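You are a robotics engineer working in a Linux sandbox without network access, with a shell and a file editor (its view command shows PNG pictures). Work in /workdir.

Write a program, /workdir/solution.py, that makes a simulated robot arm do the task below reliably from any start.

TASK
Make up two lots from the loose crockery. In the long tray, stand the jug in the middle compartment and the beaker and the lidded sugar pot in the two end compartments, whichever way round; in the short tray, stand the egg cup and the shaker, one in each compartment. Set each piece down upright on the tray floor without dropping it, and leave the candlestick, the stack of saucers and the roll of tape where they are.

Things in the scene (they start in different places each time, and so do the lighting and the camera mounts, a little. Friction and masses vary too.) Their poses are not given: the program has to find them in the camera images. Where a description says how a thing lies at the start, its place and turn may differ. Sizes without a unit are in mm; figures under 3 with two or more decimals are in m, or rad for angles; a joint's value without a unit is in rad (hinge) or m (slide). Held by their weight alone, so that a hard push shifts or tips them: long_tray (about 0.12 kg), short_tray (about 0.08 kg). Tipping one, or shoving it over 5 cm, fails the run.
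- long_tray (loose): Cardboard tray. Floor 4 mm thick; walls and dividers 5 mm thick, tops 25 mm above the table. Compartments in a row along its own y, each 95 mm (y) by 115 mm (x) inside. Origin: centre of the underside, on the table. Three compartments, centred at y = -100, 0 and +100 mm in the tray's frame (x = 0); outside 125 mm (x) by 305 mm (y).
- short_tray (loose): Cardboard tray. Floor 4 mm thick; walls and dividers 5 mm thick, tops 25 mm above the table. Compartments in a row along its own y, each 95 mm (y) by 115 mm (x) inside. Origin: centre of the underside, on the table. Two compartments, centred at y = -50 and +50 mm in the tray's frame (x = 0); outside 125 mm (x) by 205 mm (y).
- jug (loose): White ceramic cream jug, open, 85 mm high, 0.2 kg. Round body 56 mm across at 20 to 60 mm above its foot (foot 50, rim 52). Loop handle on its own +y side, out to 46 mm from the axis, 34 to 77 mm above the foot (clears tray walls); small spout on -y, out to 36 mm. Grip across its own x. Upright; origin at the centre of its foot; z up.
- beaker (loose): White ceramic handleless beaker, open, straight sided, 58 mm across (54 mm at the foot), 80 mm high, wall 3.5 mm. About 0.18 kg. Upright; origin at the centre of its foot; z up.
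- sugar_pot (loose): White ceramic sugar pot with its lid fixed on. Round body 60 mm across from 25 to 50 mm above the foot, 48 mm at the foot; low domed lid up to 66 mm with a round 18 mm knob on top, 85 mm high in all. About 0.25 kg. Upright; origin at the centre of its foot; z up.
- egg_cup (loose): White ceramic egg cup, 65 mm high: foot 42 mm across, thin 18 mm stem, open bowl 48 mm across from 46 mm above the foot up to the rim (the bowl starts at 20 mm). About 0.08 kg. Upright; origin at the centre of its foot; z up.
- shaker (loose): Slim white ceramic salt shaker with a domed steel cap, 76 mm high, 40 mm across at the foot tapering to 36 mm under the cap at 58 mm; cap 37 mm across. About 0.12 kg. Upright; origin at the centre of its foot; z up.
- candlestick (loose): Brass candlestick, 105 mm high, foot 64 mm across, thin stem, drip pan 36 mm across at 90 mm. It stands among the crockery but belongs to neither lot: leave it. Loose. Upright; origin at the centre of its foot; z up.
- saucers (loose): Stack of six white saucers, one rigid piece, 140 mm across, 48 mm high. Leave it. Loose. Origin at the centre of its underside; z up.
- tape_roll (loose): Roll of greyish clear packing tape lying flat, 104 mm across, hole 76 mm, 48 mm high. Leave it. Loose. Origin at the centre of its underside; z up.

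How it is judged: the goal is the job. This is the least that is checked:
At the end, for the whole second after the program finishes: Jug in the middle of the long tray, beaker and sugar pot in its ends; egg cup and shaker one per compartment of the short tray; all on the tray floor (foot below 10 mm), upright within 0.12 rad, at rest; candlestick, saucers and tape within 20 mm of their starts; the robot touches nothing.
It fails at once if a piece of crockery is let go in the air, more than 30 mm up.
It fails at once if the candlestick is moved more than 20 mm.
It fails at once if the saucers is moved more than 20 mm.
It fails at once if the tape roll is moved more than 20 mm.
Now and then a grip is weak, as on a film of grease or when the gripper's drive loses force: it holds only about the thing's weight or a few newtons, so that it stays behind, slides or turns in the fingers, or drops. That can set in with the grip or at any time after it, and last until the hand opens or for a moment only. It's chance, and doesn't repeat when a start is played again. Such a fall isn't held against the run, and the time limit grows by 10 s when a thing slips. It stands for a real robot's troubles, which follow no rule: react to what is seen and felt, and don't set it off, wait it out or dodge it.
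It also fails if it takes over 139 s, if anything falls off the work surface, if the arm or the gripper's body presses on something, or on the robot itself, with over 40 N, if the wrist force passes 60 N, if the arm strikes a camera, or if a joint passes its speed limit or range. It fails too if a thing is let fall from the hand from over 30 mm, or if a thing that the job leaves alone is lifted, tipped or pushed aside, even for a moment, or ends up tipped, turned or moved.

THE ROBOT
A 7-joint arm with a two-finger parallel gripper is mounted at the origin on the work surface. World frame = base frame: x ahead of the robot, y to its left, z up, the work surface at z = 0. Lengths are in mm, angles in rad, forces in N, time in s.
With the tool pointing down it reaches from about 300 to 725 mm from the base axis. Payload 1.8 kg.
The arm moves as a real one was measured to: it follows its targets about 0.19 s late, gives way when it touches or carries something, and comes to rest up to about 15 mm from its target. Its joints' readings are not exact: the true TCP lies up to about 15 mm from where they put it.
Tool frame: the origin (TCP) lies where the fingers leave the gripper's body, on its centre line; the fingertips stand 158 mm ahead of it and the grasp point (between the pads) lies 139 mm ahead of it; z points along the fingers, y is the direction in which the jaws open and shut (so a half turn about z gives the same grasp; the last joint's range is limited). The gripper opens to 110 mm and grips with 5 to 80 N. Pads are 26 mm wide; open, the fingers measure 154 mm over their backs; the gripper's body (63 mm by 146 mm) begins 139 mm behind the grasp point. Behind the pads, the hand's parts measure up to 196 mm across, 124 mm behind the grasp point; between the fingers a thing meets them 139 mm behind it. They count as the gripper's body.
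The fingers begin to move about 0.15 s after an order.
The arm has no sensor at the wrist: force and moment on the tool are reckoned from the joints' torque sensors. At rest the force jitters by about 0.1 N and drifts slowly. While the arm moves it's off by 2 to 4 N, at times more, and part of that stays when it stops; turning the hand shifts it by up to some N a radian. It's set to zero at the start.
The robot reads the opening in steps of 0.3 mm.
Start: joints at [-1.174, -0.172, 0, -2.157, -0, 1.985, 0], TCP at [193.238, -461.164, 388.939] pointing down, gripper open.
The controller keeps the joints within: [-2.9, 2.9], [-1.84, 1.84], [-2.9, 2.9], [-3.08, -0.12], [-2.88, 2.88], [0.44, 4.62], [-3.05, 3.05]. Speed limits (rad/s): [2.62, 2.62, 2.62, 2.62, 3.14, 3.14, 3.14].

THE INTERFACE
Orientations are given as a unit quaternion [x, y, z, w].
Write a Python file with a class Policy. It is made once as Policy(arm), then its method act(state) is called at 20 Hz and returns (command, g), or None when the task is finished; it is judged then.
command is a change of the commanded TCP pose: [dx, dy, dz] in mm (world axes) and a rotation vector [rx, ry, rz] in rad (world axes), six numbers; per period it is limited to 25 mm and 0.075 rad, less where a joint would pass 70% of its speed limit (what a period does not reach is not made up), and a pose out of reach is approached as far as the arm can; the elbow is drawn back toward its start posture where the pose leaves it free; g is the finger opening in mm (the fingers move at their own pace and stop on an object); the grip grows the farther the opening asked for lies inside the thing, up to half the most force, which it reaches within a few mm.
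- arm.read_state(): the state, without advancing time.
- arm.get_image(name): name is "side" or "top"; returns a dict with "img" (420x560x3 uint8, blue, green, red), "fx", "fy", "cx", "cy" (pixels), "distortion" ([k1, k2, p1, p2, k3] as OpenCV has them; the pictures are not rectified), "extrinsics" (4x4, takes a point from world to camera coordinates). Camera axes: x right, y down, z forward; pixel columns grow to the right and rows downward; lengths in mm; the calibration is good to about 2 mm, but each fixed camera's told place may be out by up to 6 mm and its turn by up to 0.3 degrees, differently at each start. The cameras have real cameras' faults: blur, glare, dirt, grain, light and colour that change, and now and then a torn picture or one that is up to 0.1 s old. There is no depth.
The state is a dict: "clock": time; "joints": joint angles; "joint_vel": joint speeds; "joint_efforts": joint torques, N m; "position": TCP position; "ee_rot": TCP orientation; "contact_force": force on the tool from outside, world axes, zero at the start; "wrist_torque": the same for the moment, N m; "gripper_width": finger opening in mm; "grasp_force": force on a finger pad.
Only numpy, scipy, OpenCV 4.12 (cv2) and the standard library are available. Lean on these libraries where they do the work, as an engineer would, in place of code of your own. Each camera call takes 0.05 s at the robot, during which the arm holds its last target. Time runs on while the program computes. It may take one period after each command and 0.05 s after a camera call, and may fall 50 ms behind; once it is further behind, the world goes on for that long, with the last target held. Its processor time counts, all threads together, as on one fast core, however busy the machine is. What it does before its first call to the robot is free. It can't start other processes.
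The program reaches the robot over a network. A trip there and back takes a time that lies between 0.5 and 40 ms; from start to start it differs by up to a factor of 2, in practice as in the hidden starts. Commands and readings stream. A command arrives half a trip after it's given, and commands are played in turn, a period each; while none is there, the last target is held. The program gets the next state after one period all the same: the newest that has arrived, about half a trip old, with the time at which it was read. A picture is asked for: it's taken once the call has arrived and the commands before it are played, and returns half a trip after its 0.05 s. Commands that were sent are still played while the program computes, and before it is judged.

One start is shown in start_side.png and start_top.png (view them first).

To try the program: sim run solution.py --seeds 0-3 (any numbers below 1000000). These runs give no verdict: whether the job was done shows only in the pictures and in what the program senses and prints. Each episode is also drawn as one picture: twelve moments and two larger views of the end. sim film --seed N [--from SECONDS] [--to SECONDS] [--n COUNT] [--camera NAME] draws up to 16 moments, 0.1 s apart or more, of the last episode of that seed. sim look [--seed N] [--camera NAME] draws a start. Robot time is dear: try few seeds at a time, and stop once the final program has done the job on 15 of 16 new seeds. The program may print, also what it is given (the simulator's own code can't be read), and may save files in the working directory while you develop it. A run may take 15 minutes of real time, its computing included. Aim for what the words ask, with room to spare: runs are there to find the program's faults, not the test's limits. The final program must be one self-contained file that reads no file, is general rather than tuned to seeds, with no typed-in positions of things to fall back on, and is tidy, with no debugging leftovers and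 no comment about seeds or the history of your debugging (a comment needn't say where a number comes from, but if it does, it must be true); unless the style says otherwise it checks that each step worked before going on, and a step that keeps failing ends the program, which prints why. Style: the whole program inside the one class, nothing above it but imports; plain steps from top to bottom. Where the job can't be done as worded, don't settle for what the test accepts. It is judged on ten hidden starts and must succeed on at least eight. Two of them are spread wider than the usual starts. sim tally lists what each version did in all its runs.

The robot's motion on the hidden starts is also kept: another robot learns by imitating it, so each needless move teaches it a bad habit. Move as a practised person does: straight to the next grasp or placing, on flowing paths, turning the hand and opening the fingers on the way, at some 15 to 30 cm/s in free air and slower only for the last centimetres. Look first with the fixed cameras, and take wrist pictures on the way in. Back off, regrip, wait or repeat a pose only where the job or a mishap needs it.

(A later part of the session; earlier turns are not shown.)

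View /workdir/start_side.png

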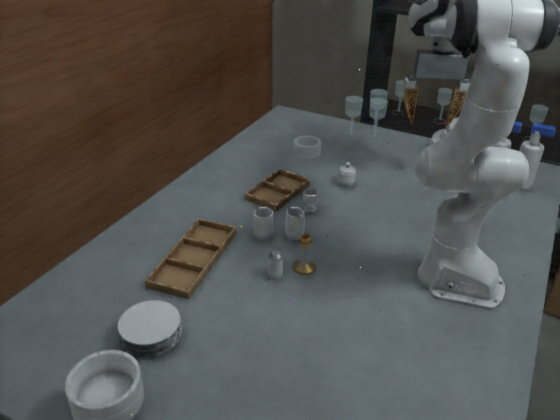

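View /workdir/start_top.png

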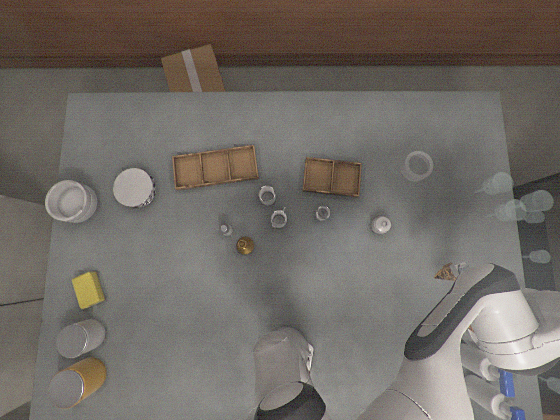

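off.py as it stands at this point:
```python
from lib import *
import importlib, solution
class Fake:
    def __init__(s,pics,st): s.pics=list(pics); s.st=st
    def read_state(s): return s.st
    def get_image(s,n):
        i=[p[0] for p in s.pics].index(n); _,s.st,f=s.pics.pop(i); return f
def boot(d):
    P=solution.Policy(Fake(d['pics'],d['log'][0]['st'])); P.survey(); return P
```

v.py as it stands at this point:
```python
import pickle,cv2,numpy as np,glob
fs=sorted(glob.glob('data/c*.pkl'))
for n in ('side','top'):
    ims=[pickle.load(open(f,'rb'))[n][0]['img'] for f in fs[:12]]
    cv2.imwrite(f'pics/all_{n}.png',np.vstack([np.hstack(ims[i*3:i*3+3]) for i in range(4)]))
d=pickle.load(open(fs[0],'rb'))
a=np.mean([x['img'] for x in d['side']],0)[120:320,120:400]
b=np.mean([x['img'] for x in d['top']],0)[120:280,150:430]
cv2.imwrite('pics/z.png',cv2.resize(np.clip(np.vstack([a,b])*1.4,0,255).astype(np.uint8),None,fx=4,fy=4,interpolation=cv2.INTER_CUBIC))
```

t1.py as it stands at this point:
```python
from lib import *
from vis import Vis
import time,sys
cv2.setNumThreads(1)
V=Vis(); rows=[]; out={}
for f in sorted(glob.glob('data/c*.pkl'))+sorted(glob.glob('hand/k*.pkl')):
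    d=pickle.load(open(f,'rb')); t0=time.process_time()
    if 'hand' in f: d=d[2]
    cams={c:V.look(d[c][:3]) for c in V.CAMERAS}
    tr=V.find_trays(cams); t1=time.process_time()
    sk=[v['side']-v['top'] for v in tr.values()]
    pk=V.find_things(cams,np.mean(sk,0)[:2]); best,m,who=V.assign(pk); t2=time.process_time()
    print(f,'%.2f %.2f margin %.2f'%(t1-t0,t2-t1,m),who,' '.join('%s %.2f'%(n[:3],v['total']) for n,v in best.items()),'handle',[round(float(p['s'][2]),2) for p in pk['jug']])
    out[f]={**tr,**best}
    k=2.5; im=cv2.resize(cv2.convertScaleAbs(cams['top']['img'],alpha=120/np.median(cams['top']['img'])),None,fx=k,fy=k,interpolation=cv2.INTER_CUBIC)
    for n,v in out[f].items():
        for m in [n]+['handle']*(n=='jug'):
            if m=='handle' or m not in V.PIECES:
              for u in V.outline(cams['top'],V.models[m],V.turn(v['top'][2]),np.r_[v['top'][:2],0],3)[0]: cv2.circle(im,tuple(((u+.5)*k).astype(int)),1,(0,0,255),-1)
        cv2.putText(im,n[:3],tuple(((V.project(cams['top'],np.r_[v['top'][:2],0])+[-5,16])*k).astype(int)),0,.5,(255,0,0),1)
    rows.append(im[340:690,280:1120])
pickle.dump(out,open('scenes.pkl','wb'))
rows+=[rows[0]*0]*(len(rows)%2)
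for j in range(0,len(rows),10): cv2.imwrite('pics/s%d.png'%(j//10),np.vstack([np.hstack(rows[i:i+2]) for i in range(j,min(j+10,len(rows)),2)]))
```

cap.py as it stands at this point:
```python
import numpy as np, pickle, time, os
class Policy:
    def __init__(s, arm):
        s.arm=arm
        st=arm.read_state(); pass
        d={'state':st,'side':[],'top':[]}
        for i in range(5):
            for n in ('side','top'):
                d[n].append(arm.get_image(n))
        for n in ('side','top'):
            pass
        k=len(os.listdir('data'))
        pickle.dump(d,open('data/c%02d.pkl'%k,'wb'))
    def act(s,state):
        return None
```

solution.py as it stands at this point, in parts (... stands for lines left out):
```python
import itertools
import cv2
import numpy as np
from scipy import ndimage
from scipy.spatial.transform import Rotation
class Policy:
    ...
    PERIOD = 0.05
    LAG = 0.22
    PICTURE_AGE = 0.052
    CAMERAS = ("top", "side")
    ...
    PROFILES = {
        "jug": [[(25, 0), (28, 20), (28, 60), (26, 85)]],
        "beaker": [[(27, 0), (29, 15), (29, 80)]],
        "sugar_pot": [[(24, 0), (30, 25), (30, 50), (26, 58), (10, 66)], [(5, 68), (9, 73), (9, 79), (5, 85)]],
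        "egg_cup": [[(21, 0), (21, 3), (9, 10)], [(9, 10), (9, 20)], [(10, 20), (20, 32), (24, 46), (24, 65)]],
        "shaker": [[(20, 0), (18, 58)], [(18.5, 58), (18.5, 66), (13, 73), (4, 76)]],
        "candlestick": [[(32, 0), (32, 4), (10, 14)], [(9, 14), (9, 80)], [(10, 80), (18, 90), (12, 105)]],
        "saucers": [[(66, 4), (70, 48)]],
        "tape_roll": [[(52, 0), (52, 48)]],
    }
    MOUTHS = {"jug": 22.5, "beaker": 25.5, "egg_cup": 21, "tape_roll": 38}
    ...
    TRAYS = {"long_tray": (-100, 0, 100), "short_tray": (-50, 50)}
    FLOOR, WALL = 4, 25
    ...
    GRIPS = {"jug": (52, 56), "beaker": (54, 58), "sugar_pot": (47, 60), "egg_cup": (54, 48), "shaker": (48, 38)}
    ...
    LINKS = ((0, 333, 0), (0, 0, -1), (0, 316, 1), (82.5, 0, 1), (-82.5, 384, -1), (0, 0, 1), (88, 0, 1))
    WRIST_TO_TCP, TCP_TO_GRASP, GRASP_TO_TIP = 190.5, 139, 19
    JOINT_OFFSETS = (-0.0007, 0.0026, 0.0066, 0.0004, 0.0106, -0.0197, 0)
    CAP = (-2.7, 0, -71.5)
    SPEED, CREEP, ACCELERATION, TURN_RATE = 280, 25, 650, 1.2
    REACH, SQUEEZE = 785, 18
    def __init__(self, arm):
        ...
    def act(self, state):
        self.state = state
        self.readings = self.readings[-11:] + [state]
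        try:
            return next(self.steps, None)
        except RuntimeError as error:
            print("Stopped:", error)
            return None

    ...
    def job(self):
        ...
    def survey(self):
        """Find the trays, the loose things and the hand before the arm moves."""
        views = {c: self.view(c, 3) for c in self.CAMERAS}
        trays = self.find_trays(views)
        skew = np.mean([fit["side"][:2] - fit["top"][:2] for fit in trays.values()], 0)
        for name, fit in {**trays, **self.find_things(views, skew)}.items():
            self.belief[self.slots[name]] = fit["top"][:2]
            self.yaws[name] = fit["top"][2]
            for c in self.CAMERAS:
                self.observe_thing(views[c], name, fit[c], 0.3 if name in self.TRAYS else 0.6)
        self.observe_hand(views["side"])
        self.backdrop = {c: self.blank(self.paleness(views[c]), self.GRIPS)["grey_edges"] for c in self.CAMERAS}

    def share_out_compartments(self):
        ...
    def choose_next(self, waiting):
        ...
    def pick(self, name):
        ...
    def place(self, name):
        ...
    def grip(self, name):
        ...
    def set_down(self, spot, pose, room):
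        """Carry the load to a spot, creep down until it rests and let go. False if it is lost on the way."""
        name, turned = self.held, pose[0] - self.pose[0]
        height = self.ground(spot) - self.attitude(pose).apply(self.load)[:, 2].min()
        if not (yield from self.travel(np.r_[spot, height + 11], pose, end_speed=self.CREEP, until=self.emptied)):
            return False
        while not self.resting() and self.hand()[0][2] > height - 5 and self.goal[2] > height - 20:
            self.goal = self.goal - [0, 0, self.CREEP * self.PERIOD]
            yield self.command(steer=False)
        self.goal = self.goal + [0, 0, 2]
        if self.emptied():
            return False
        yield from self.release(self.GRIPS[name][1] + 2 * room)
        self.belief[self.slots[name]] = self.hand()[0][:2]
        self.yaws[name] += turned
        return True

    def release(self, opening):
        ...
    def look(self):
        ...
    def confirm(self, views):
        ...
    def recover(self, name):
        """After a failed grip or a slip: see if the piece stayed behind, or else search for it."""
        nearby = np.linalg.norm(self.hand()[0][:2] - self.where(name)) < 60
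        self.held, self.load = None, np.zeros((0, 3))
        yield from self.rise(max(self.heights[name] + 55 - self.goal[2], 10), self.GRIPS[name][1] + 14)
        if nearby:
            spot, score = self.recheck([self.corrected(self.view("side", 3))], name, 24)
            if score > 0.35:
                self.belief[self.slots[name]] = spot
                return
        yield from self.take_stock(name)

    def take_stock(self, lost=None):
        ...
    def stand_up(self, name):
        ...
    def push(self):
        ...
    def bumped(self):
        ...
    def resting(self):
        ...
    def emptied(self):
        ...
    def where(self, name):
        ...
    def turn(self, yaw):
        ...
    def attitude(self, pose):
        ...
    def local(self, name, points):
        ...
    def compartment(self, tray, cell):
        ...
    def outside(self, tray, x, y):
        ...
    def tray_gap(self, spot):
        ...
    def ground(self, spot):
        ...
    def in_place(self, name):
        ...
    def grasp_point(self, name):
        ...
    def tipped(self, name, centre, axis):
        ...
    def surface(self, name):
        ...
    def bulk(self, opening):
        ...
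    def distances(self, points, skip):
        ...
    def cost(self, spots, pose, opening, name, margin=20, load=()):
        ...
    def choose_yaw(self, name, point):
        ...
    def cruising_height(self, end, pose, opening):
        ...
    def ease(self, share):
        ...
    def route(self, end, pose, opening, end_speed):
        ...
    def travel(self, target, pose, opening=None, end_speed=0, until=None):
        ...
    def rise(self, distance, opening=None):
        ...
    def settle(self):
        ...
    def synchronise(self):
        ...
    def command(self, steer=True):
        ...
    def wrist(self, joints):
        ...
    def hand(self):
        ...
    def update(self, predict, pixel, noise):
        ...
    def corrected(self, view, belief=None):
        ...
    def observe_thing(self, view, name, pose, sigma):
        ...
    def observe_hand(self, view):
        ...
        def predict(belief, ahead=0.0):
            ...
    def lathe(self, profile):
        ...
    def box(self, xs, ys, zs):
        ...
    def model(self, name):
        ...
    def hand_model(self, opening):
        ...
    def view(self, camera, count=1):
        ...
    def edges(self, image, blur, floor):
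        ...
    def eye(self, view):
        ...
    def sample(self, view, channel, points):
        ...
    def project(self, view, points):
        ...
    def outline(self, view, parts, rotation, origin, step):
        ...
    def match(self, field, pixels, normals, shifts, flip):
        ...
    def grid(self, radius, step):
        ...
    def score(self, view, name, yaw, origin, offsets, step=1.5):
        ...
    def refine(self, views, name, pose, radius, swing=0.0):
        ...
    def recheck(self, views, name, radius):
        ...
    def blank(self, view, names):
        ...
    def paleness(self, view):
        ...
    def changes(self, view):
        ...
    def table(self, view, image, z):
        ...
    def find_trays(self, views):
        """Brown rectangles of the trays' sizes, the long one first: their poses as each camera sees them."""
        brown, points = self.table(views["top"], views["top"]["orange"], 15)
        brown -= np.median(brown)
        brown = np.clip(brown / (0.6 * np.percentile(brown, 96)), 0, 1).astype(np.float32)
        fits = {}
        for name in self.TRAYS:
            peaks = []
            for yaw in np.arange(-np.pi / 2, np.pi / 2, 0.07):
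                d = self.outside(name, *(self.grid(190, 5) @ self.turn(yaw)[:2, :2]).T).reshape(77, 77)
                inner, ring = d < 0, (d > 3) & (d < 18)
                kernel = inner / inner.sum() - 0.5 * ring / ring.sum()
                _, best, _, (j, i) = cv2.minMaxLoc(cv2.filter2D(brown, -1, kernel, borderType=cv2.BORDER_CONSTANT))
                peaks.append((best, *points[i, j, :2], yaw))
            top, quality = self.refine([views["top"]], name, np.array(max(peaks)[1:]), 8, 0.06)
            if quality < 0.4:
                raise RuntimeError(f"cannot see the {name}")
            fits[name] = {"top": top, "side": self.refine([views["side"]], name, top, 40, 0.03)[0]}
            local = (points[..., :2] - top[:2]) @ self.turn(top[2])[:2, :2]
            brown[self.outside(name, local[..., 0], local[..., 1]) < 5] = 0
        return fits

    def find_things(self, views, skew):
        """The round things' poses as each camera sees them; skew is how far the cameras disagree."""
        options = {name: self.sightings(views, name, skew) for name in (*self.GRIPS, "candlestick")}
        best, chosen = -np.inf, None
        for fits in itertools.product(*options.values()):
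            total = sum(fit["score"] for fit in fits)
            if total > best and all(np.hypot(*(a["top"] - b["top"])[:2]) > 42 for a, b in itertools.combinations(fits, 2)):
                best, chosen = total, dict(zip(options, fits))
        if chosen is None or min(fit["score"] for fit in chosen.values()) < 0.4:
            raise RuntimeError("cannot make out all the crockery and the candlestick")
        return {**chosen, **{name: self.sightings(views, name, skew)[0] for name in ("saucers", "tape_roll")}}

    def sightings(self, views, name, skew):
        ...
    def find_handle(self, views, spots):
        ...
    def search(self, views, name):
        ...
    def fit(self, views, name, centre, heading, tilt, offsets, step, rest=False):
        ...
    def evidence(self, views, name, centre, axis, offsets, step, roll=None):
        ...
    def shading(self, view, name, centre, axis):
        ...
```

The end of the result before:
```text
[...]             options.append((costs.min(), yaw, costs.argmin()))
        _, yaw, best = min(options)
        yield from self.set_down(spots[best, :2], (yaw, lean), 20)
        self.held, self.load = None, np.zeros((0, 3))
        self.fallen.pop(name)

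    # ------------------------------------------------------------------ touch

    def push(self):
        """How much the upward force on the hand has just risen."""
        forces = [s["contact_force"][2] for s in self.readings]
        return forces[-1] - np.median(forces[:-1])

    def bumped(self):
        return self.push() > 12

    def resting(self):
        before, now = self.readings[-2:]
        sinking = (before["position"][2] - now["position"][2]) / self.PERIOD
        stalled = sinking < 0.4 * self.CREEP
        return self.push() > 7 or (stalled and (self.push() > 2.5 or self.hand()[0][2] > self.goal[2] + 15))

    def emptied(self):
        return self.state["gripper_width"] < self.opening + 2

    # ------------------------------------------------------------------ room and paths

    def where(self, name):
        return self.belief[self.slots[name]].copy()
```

```bash
cd /workdir; python3 - <<'E'
s=open('solution.py').read()
def sub(a,b):
    global s
    assert a in s,a
    s=s.replace(a,b)
sub("        yield from self.rise(max(self.heights[name] + 55 - self.goal[2], 10), self.GRIPS[name][1] + 14)","        opening = max(self.opening, self.GRIPS[name][1] + 14)\n        yield from self.rise(max(self.heights[name] + 55 - self.goal[2], 10), opening)")
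sub("        self.goal = self.goal + [0, 0, 2]\n","        self.goal[2] = max(self.goal[2] + 2, self.hand()[0][2] - 4)\n")
sub('''        views = {c: self.view(c, 3) for c in self.CAMERAS}
        trays = self.find_trays(views)
        skew = np.mean([fit["side"][:2] - fit["top"][:2] for fit in trays.values()], 0)
        for name, fit in {**trays, **self.find_things(views, skew)}.items():
''','''        for count in (3, 7, 11):
            views = {c: self.view(c, count) for c in self.CAMERAS}
            trays = self.find_trays(views)
            things = trays and self.find_things(views, trays)
            if things:
                break
        else:
            raise RuntimeError("cannot make out the " + ("crockery and the candlestick" if trays else "trays"))
        for name, fit in {**trays, **things}.items():
''')
sub('''                raise RuntimeError(f"cannot see the {name}")''','''                return None''')
sub('''their poses as each camera sees them."""
        brown''','''their poses in each view, or None."""
        brown''')
sub('''    def find_things(self, views, skew):
        """The round things' poses as each camera sees them; skew is how far the cameras disagree."""
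''','''    def find_things(self, views, trays):
        """The round things' poses in each view, no two at one place, or None. The trays show how far the views disagree."""
        skew = np.mean([fit["side"][:2] - fit["top"][:2] for fit in trays.values()], 0)
''')
sub('''            raise RuntimeError("cannot make out all the crockery and the candlestick")''','''            return None''')
open('solution.py','w').write(s)
E
sed -i "s/range(5)/range(3)/; s/k=len(os.listdir('data'))/k=100+int(abs(d['top'][0]['extrinsics'][0,3])*1e4)%100000/" cap.py; sim run cap.py --seeds 100-129 | grep -c ran
cat > t10.py <<'E'
from off import *
import itertools,sys
rows=[]
fs=sorted(glob.glob('data/c*.pkl'),key=len)
for k,f in enumerate(fs):
    d=pickle.load(open(f,'rb')); pics=[(c,d['state'],x) for c in ('top','side') for x in d[c][:3]]
    P=solution.Policy(Fake(pics,d['state'])); opt={}; sg=P.sightings
    def S(v,n,sk): opt[n]=sg(v,n,sk); return opt[n]
    P.sightings=S
    try: P.survey()
    except Exception as e: print(k,f,'FAIL',e); continue
    names=list(P.GRIPS)+['candlestick']
    tot=sorted([(sum(x['score'] for x in c),i,c) for i,c in enumerate(itertools.product(*[opt[n] for n in names])) if all(np.hypot(*(a['top']-b['top'])[:2])>42 for a,b in itertools.combinations(c,2))])[::-1]
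    P.arm=Fake(pics,d['state']); vs=[P.corrected(P.view(c,3)) for c in P.CAMERAS]
    res=max(np.linalg.norm(P.recheck(vs,n,6)[0]-P.where(n)) for n in P.GRIPS)
    dy=(P.find_handle(vs,[P.where('jug')]*2)[0]-P.yaws['jug']+np.pi)%(2*np.pi)-np.pi
    print(k,'margin %.2f'%(tot[0][0]-tot[1][0]),[n for n,a,b in zip(names,tot[0][2],tot[1][2]) if a is not b],np.array([x['score'] for x in tot[0][2]]),'tape %.2f/%.2f'%(opt['tape_roll'][0]['score'],opt['tape_roll'][1]['score']),'res %.1f dy %.2f'%(res,dy),'dq',((P.belief[:7]-P.JOINT_OFFSETS)*1e3).round().astype(int))
    K=2; im=np.median([x['img'] for x in d['top'][:3]],0); im=cv2.resize(cv2.convertScaleAbs(im,alpha=120/np.median(im)),None,fx=K,fy=K,interpolation=cv2.INTER_CUBIC)
    for n in P.yaws:
        o=np.r_[P.where(n),0]
        for m in (['handle'] if n=='jug' else [] if n in P.GRIPS else [n]):
            for u in P.outline(vs[0],P.models[m],P.turn(P.yaws[n]),o,3)[0]: cv2.circle(im,tuple(((u+.5)*K).astype(int)),0 if m=='handle' else 1,(0,0,255),-1)
        if n in P.GRIPS: cv2.putText(im,n[:2],tuple(((P.project(vs[0],o)+[-4,16])*K).astype(int)),0,.45,(255,0,0),1)
    im=im[270:560,230:890].copy(); cv2.putText(im,str(k),(5,20),0,.6,(0,255,255),2); rows.append(im)
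rows=rows[12:]
for j in range(2): cv2.imwrite('pics/s%d.png'%j,np.vstack([np.hstack(rows[i:i+3]) for i in range(j*15,j*15+15,3)]))
E
python3 t10.py
```

View /workdir/pics/s0.png

View /workdir/pics/s1.png

```text
30
0 margin 0.70 ['jug', 'beaker'] [1.52 1.25 1.47 1.17 1.04 1.31] tape 0.90/0.58 res 1.1 dy 0.00 dq [ 0  2  0 -2  0 -1  0]
1 margin 0.66 ['jug', 'beaker'] [1.54 1.29 1.54 1.27 1.08 1.27] tape 1.49/0.58 res 0.7 dy 0.00 dq [ 0  4  0 -5  0 -1  0]
2 margin 0.24 ['jug'] [0.78 1.17 1.28 1.   0.74 1.35] tape 1.48/0.59 res 1.5 dy 0.00 dq [-1 -1 -1  0  0  0  0]
3 margin 0.38 ['jug', 'beaker'] [1.3  0.87 1.11 0.92 0.86 1.2 ] tape 1.08/0.50 res 2.0 dy 0.00 dq [ 0  1  0 -1  0  0  0]
4 margin 0.38 ['jug', 'beaker'] [1.19 1.03 1.4  0.85 0.78 1.29] tape 1.31/0.60 res 1.4 dy 0.00 dq [-1  2 -1 -3 -1 -1  0]
5 margin 0.48 ['sugar_pot', 'egg_cup'] [1.25 1.02 0.88 0.97 0.86 1.31] tape 0.83/0.55 res 5.4 dy 0.00 dq [ 0 -1  0  1  0  0  0]
6 margin 0.47 ['shaker'] [1.46 1.31 1.14 1.27 1.07 1.18] tape 0.97/0.60 res 0.7 dy 0.00 dq [ 3  2  3 -2  1  0  0]
7 margin 0.41 ['jug', 'beaker'] [1.16 1.11 1.06 0.95 0.91 1.14] tape 1.39/0.57 res 1.5 dy 0.00 dq [-1  0 -1  0 -1  0  0]
8 margin 0.34 ['shaker'] [1.44 1.22 0.96 1.27 0.87 1.29] tape 1.03/0.54 res 3.4 dy 0.00 dq [ 1  1  1 -1  0  0  0]
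9 margin 0.44 ['jug', 'beaker'] [1.51 1.32 1.22 1.27 1.03 1.26] tape 0.99/0.54 res 0.5 dy 0.00 dq [ 0  2  0 -2  0 -1  0]
10 margin 0.37 ['jug', 'beaker'] [1.51 1.36 1.17 1.27 0.93 1.26] tape 0.87/0.63 res 0.5 dy 0.00 dq [ 4  2  4 -1  1  0  0]
11 margin 0.31 ['egg_cup'] [1.14 1.07 0.94 0.75 1.04 1.31] tape 0.80/0.54 res 2.5 dy 0.00 dq [1 0 1 0 0 0 0]
12 margin 0.26 ['beaker'] [1.1  0.82 1.22 1.01 1.   1.25] tape 0.86/0.55 res 0.7 dy 0.00 dq [ 0 -1  0  1  0  0  0]
13 margin 0.38 ['jug', 'beaker'] [1.05 1.15 0.98 0.89 0.93 1.21] tape 0.94/0.58 res 1.8 dy 0.00 dq [ 0  2  0 -2  0 -1  0]
14 margin 0.63 ['beaker'] [1.57 1.19 1.35 1.18 1.02 1.31] tape 1.49/0.60 res 1.1 dy 0.00 dq [ 1  3  1 -3  0 -1  0]
15 margin 0.58 ['jug', 'beaker'] [1.53 1.28 1.45 1.29 1.22 1.18] tape 1.03/0.53 res 1.1 dy 0.00 dq [-1  2 -1 -2  0 -1  0]
16 margin 0.38 ['sugar_pot'] [1.32 1.08 0.84 0.86 0.9  1.32] tape 0.74/0.53 res 4.2 dy 0.00 dq [ 0  1  0 -1  0  0  0]
17 margin 0.50 ['sugar_pot'] [1.39 1.17 0.95 1.07 0.95 1.21] tape 0.91/0.62 res 2.5 dy 0.00 dq [ 2  2  2 -2  1 -1  0]
18 margin 0.45 ['egg_cup', 'shaker'] [1.45 1.32 1.28 1.14 0.65 1.31] tape 1.20/0.62 res 0.7 dy 0.00 dq [0 0 0 0 0 0 0]
19 margin 0.28 ['sugar_pot'] [1.21 0.93 0.81 0.89 1.   1.26] tape 0.83/0.52 res 2.0 dy 0.00 dq [-1  3 -1 -4  0 -1  0]
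20 margin 0.22 ['sugar_pot'] [1.29 1.04 0.72 0.94 0.98 1.29] tape 0.70/0.60 res 1.1 dy 0.00 dq [-2 -1 -2  1 -1  0  0]
21 margin 0.23 ['beaker'] [1.19 0.7  1.21 0.86 0.8  1.29] tape 1.12/0.53 res 1.1 dy 0.00 dq [-2 -1 -2  1 -1  0  0]
22 margin 0.36 ['egg_cup'] [1.35 1.13 1.17 0.87 0.79 1.32] tape 1.38/0.57 res 1.5 dy 0.00 dq [3 0 3 0 1 0 0]
23 margin 0.40 ['jug', 'beaker'] [1.33 1.37 1.43 1.08 1.12 1.23] tape 1.37/0.59 res 1.1 dy 0.00 dq [ 0  3  0 -3  0 -1  0]
24 margin 0.40 ['jug', 'beaker'] [1.1  1.14 1.01 0.98 0.76 1.32] tape 1.09/0.51 res 1.8 dy 0.00 dq [ 1  2  1 -2  1 -1  0]
25 margin 0.33 ['jug', 'beaker'] [1.03 1.01 0.96 0.83 0.73 1.35] tape 0.88/0.47 res 3.4 dy 0.00 dq [ 0 -1  0  1  0  0  0]
26 margin 0.40 ['beaker'] [1.31 0.94 1.21 0.84 1.19 1.26] tape 0.99/0.60 res 1.4 dy 0.00 dq [0 0 0 0 0 0 0]
27 margin 0.36 ['jug', 'beaker'] [1.06 0.88 1.22 1.1  1.02 1.32] tape 0.97/0.53 res 1.6 dy 0.00 dq [-1  1 -1 -2 -1 -1  0]
28 margin 0.32 ['beaker'] [1.28 0.84 1.11 0.76 0.89 1.22] tape 1.23/0.56 res 1.0 dy 0.00 dq [1 0 1 0 0 0 0]
29 margin 0.48 ['sugar_pot'] [1.5  1.07 0.98 1.04 0.81 1.23] tape 0.93/0.59 res 0.7 dy 0.00 dq [1 0 1 0 0 0 0]
30 margin 0.29 ['jug', 'beaker'] [1.18 1.12 1.01 0.98 0.93 1.26] tape 1.49/0.54 res 1.6 dy 0.00 dq [0 0 0 0 0 0 0]
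31 margin 0.55 ['sugar_pot'] [1.54 1.27 1.03 1.14 1.1  1.16] tape 0.80/0.49 res 0.7 dy 0.00 dq [0 0 0 0 0 0 0]
32 margin 0.29 ['jug'] [0.93 1.06 1.18 0.72 0.94 1.22] tape 1.51/0.53 res 2.5 dy 0.17 dq [0 0 0 0 0 0 0]
33 margin 0.53 ['jug', 'beaker'] [1.46 1.15 1.2  1.14 0.92 1.29] tape 0.97/0.59 res 1.1 dy 0.00 dq [-2  1 -2 -1 -1  0  0]
34 margin 0.34 ['jug'] [1.08 0.94 0.94 0.89 0.93 1.2 ] tape 1.15/0.56 res 2.2 dy 0.00 dq [ 2 -1  2  2  1  1  0]
35 margin 0.49 ['sugar_pot'] [1.31 1.24 1.   1.06 0.85 1.33] tape 1.22/0.57 res 2.9 dy 0.00 dq [ 1  1  1 -1  0  0  0]
36 margin 0.22 ['jug'] [0.77 1.06 0.94 1.11 0.86 1.25] tape 0.84/0.55 res 2.1 dy 0.00 dq [-2  0 -2  0 -1  0  0]
37 margin 0.65 ['jug', 'beaker'] [1.55 1.34 1.25 1.15 1.04 1.3 ] tape 0.84/0.58 res 1.0 dy 0.00 dq [-2  2 -2 -2 -1 -1  0]
38 margin 0.57 ['beaker', 'sugar_pot'] [1.3  1.19 1.1  1.07 0.86 1.3 ] tape 1.19/0.61 res 2.1 dy 0.00 dq [-3  1 -3 -1 -1 -1  0]
39 margin 0.33 ['jug', 'beaker'] [1.22 0.9  1.4  0.99 0.8  1.22] tape 0.91/0.56 res 1.1 dy 0.00 dq [ 1 -1  1  1  0  0  0]
40 margin 0.54 ['egg_cup', 'shaker'] [1.19 1.13 1.03 1.   0.86 1.25] tape 0.78/0.58 res 1.8 dy 0.00 dq [ 1  2  1 -2  0 -1  0]
41 margin 0.53 ['beaker', 'sugar_pot'] [1.49 1.19 1.02 1.13 0.74 1.08] tape 1.12/0.58 res 0.7 dy 0.00 dq [-1 -1 -1  1 -1  0  0]
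```

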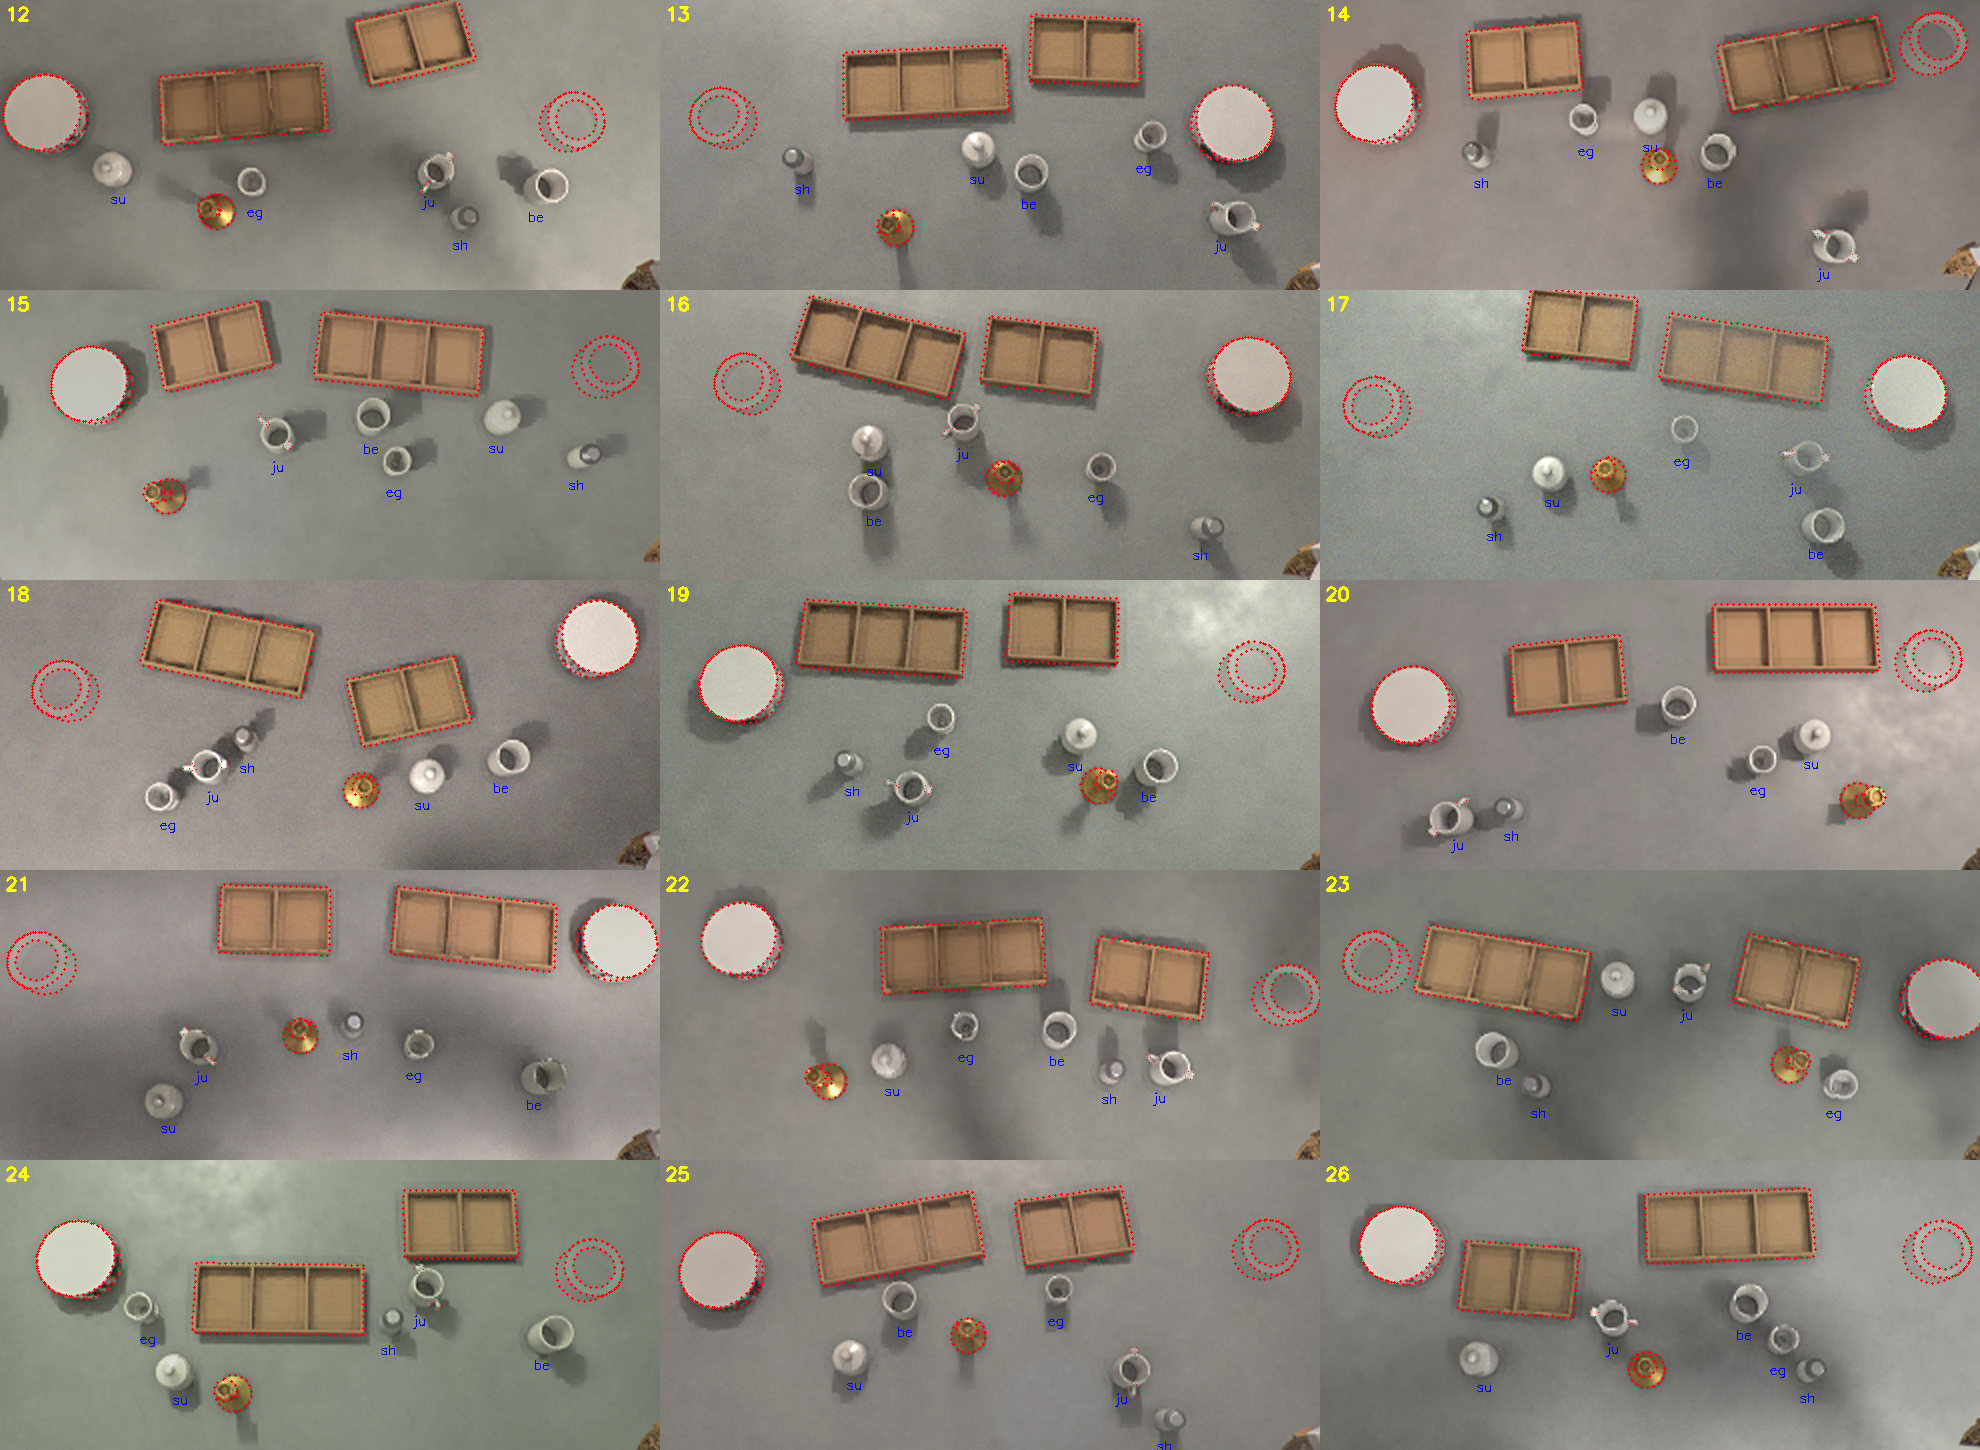

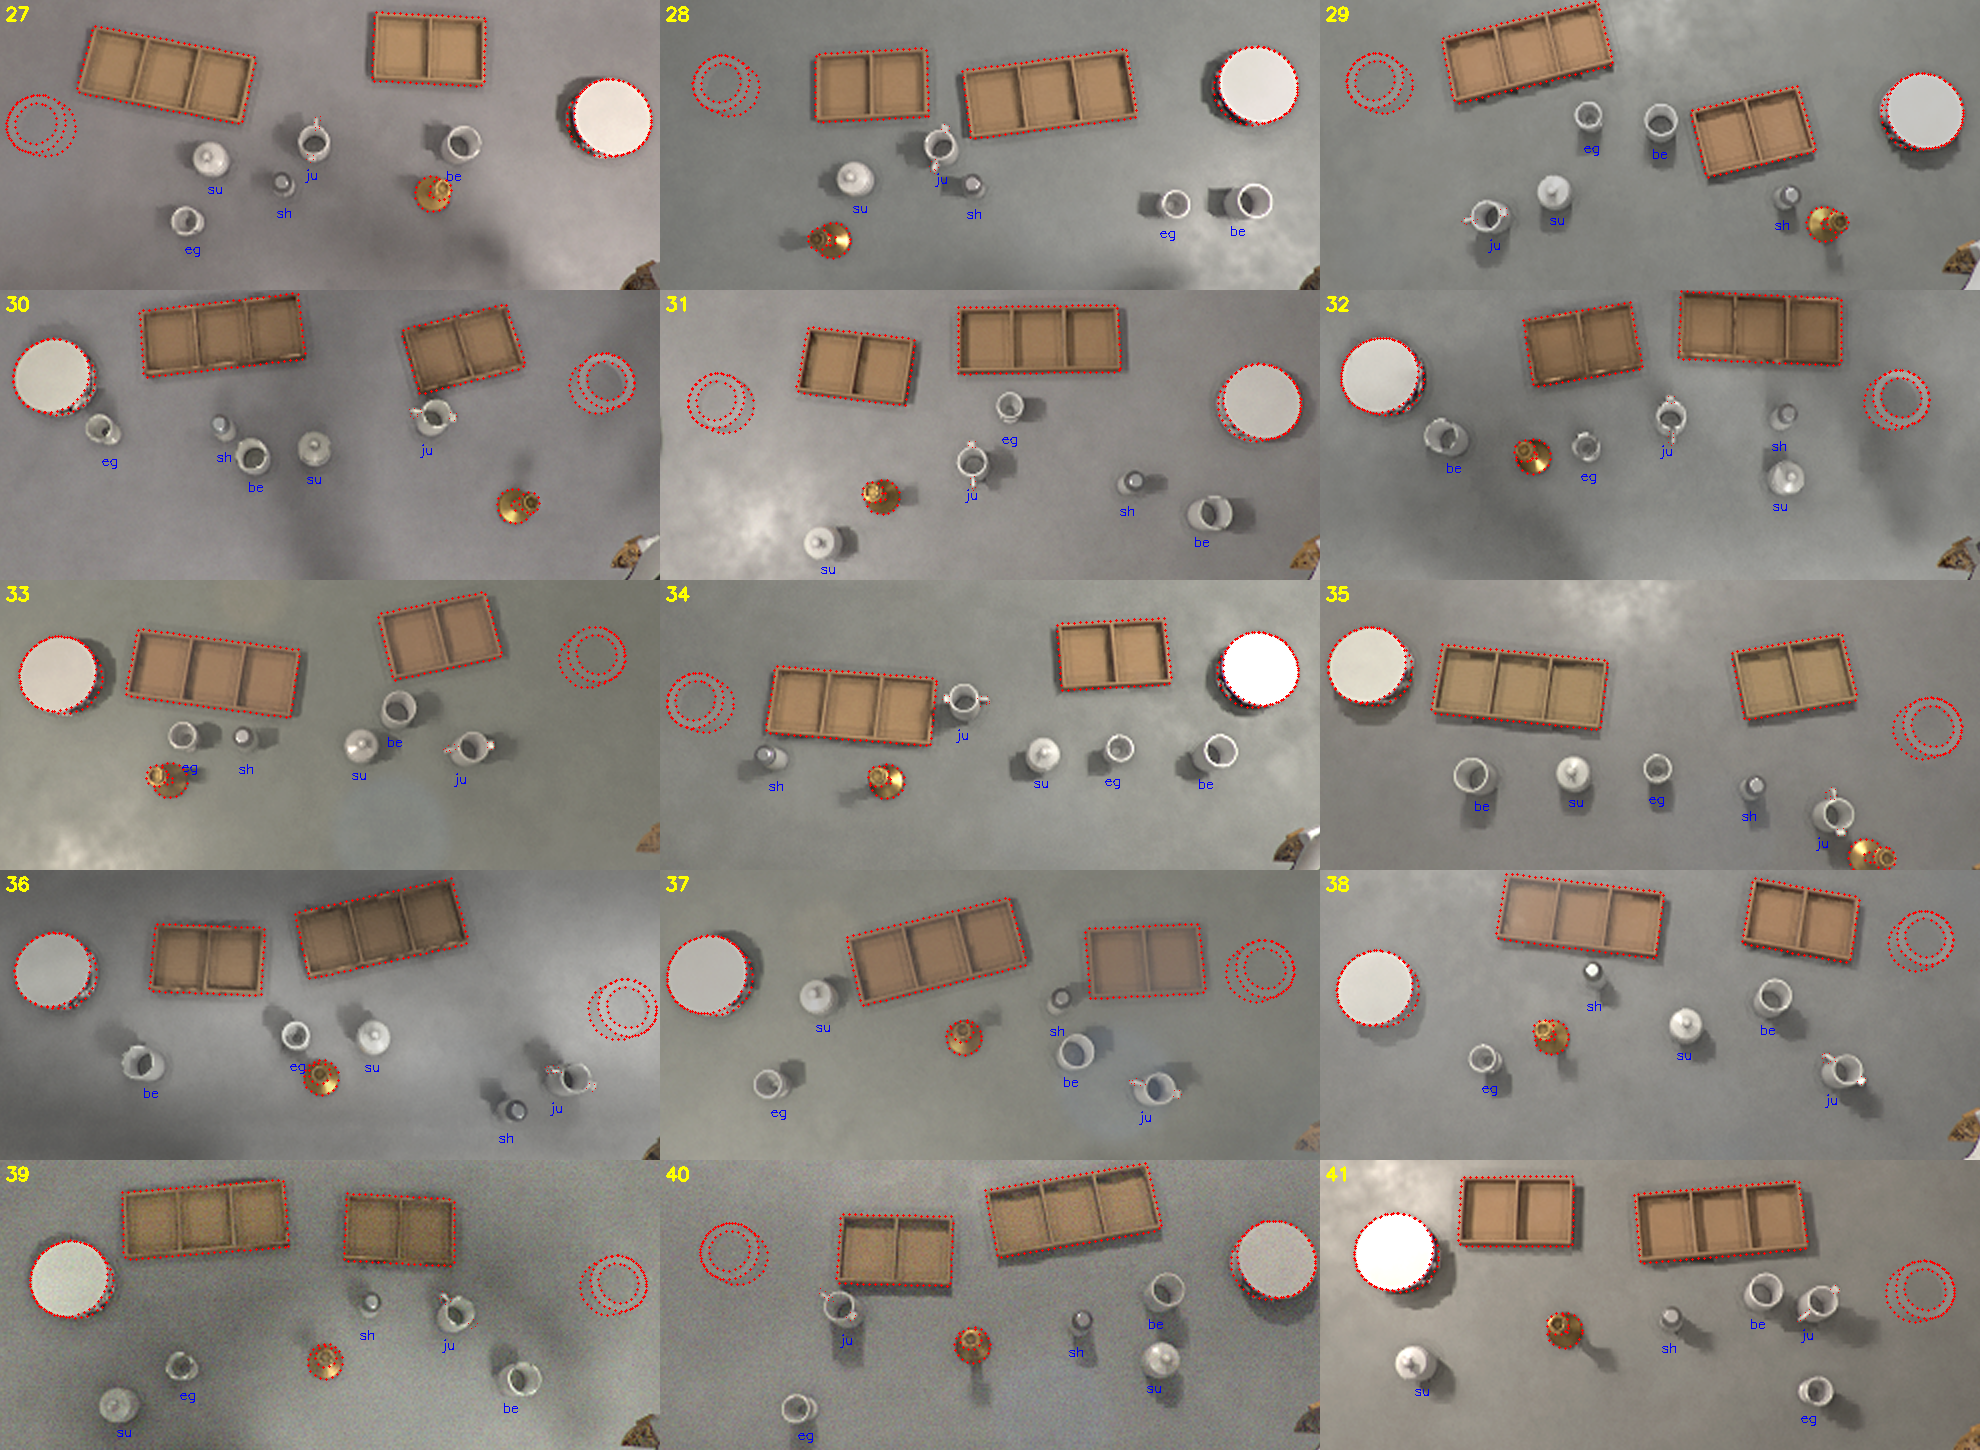

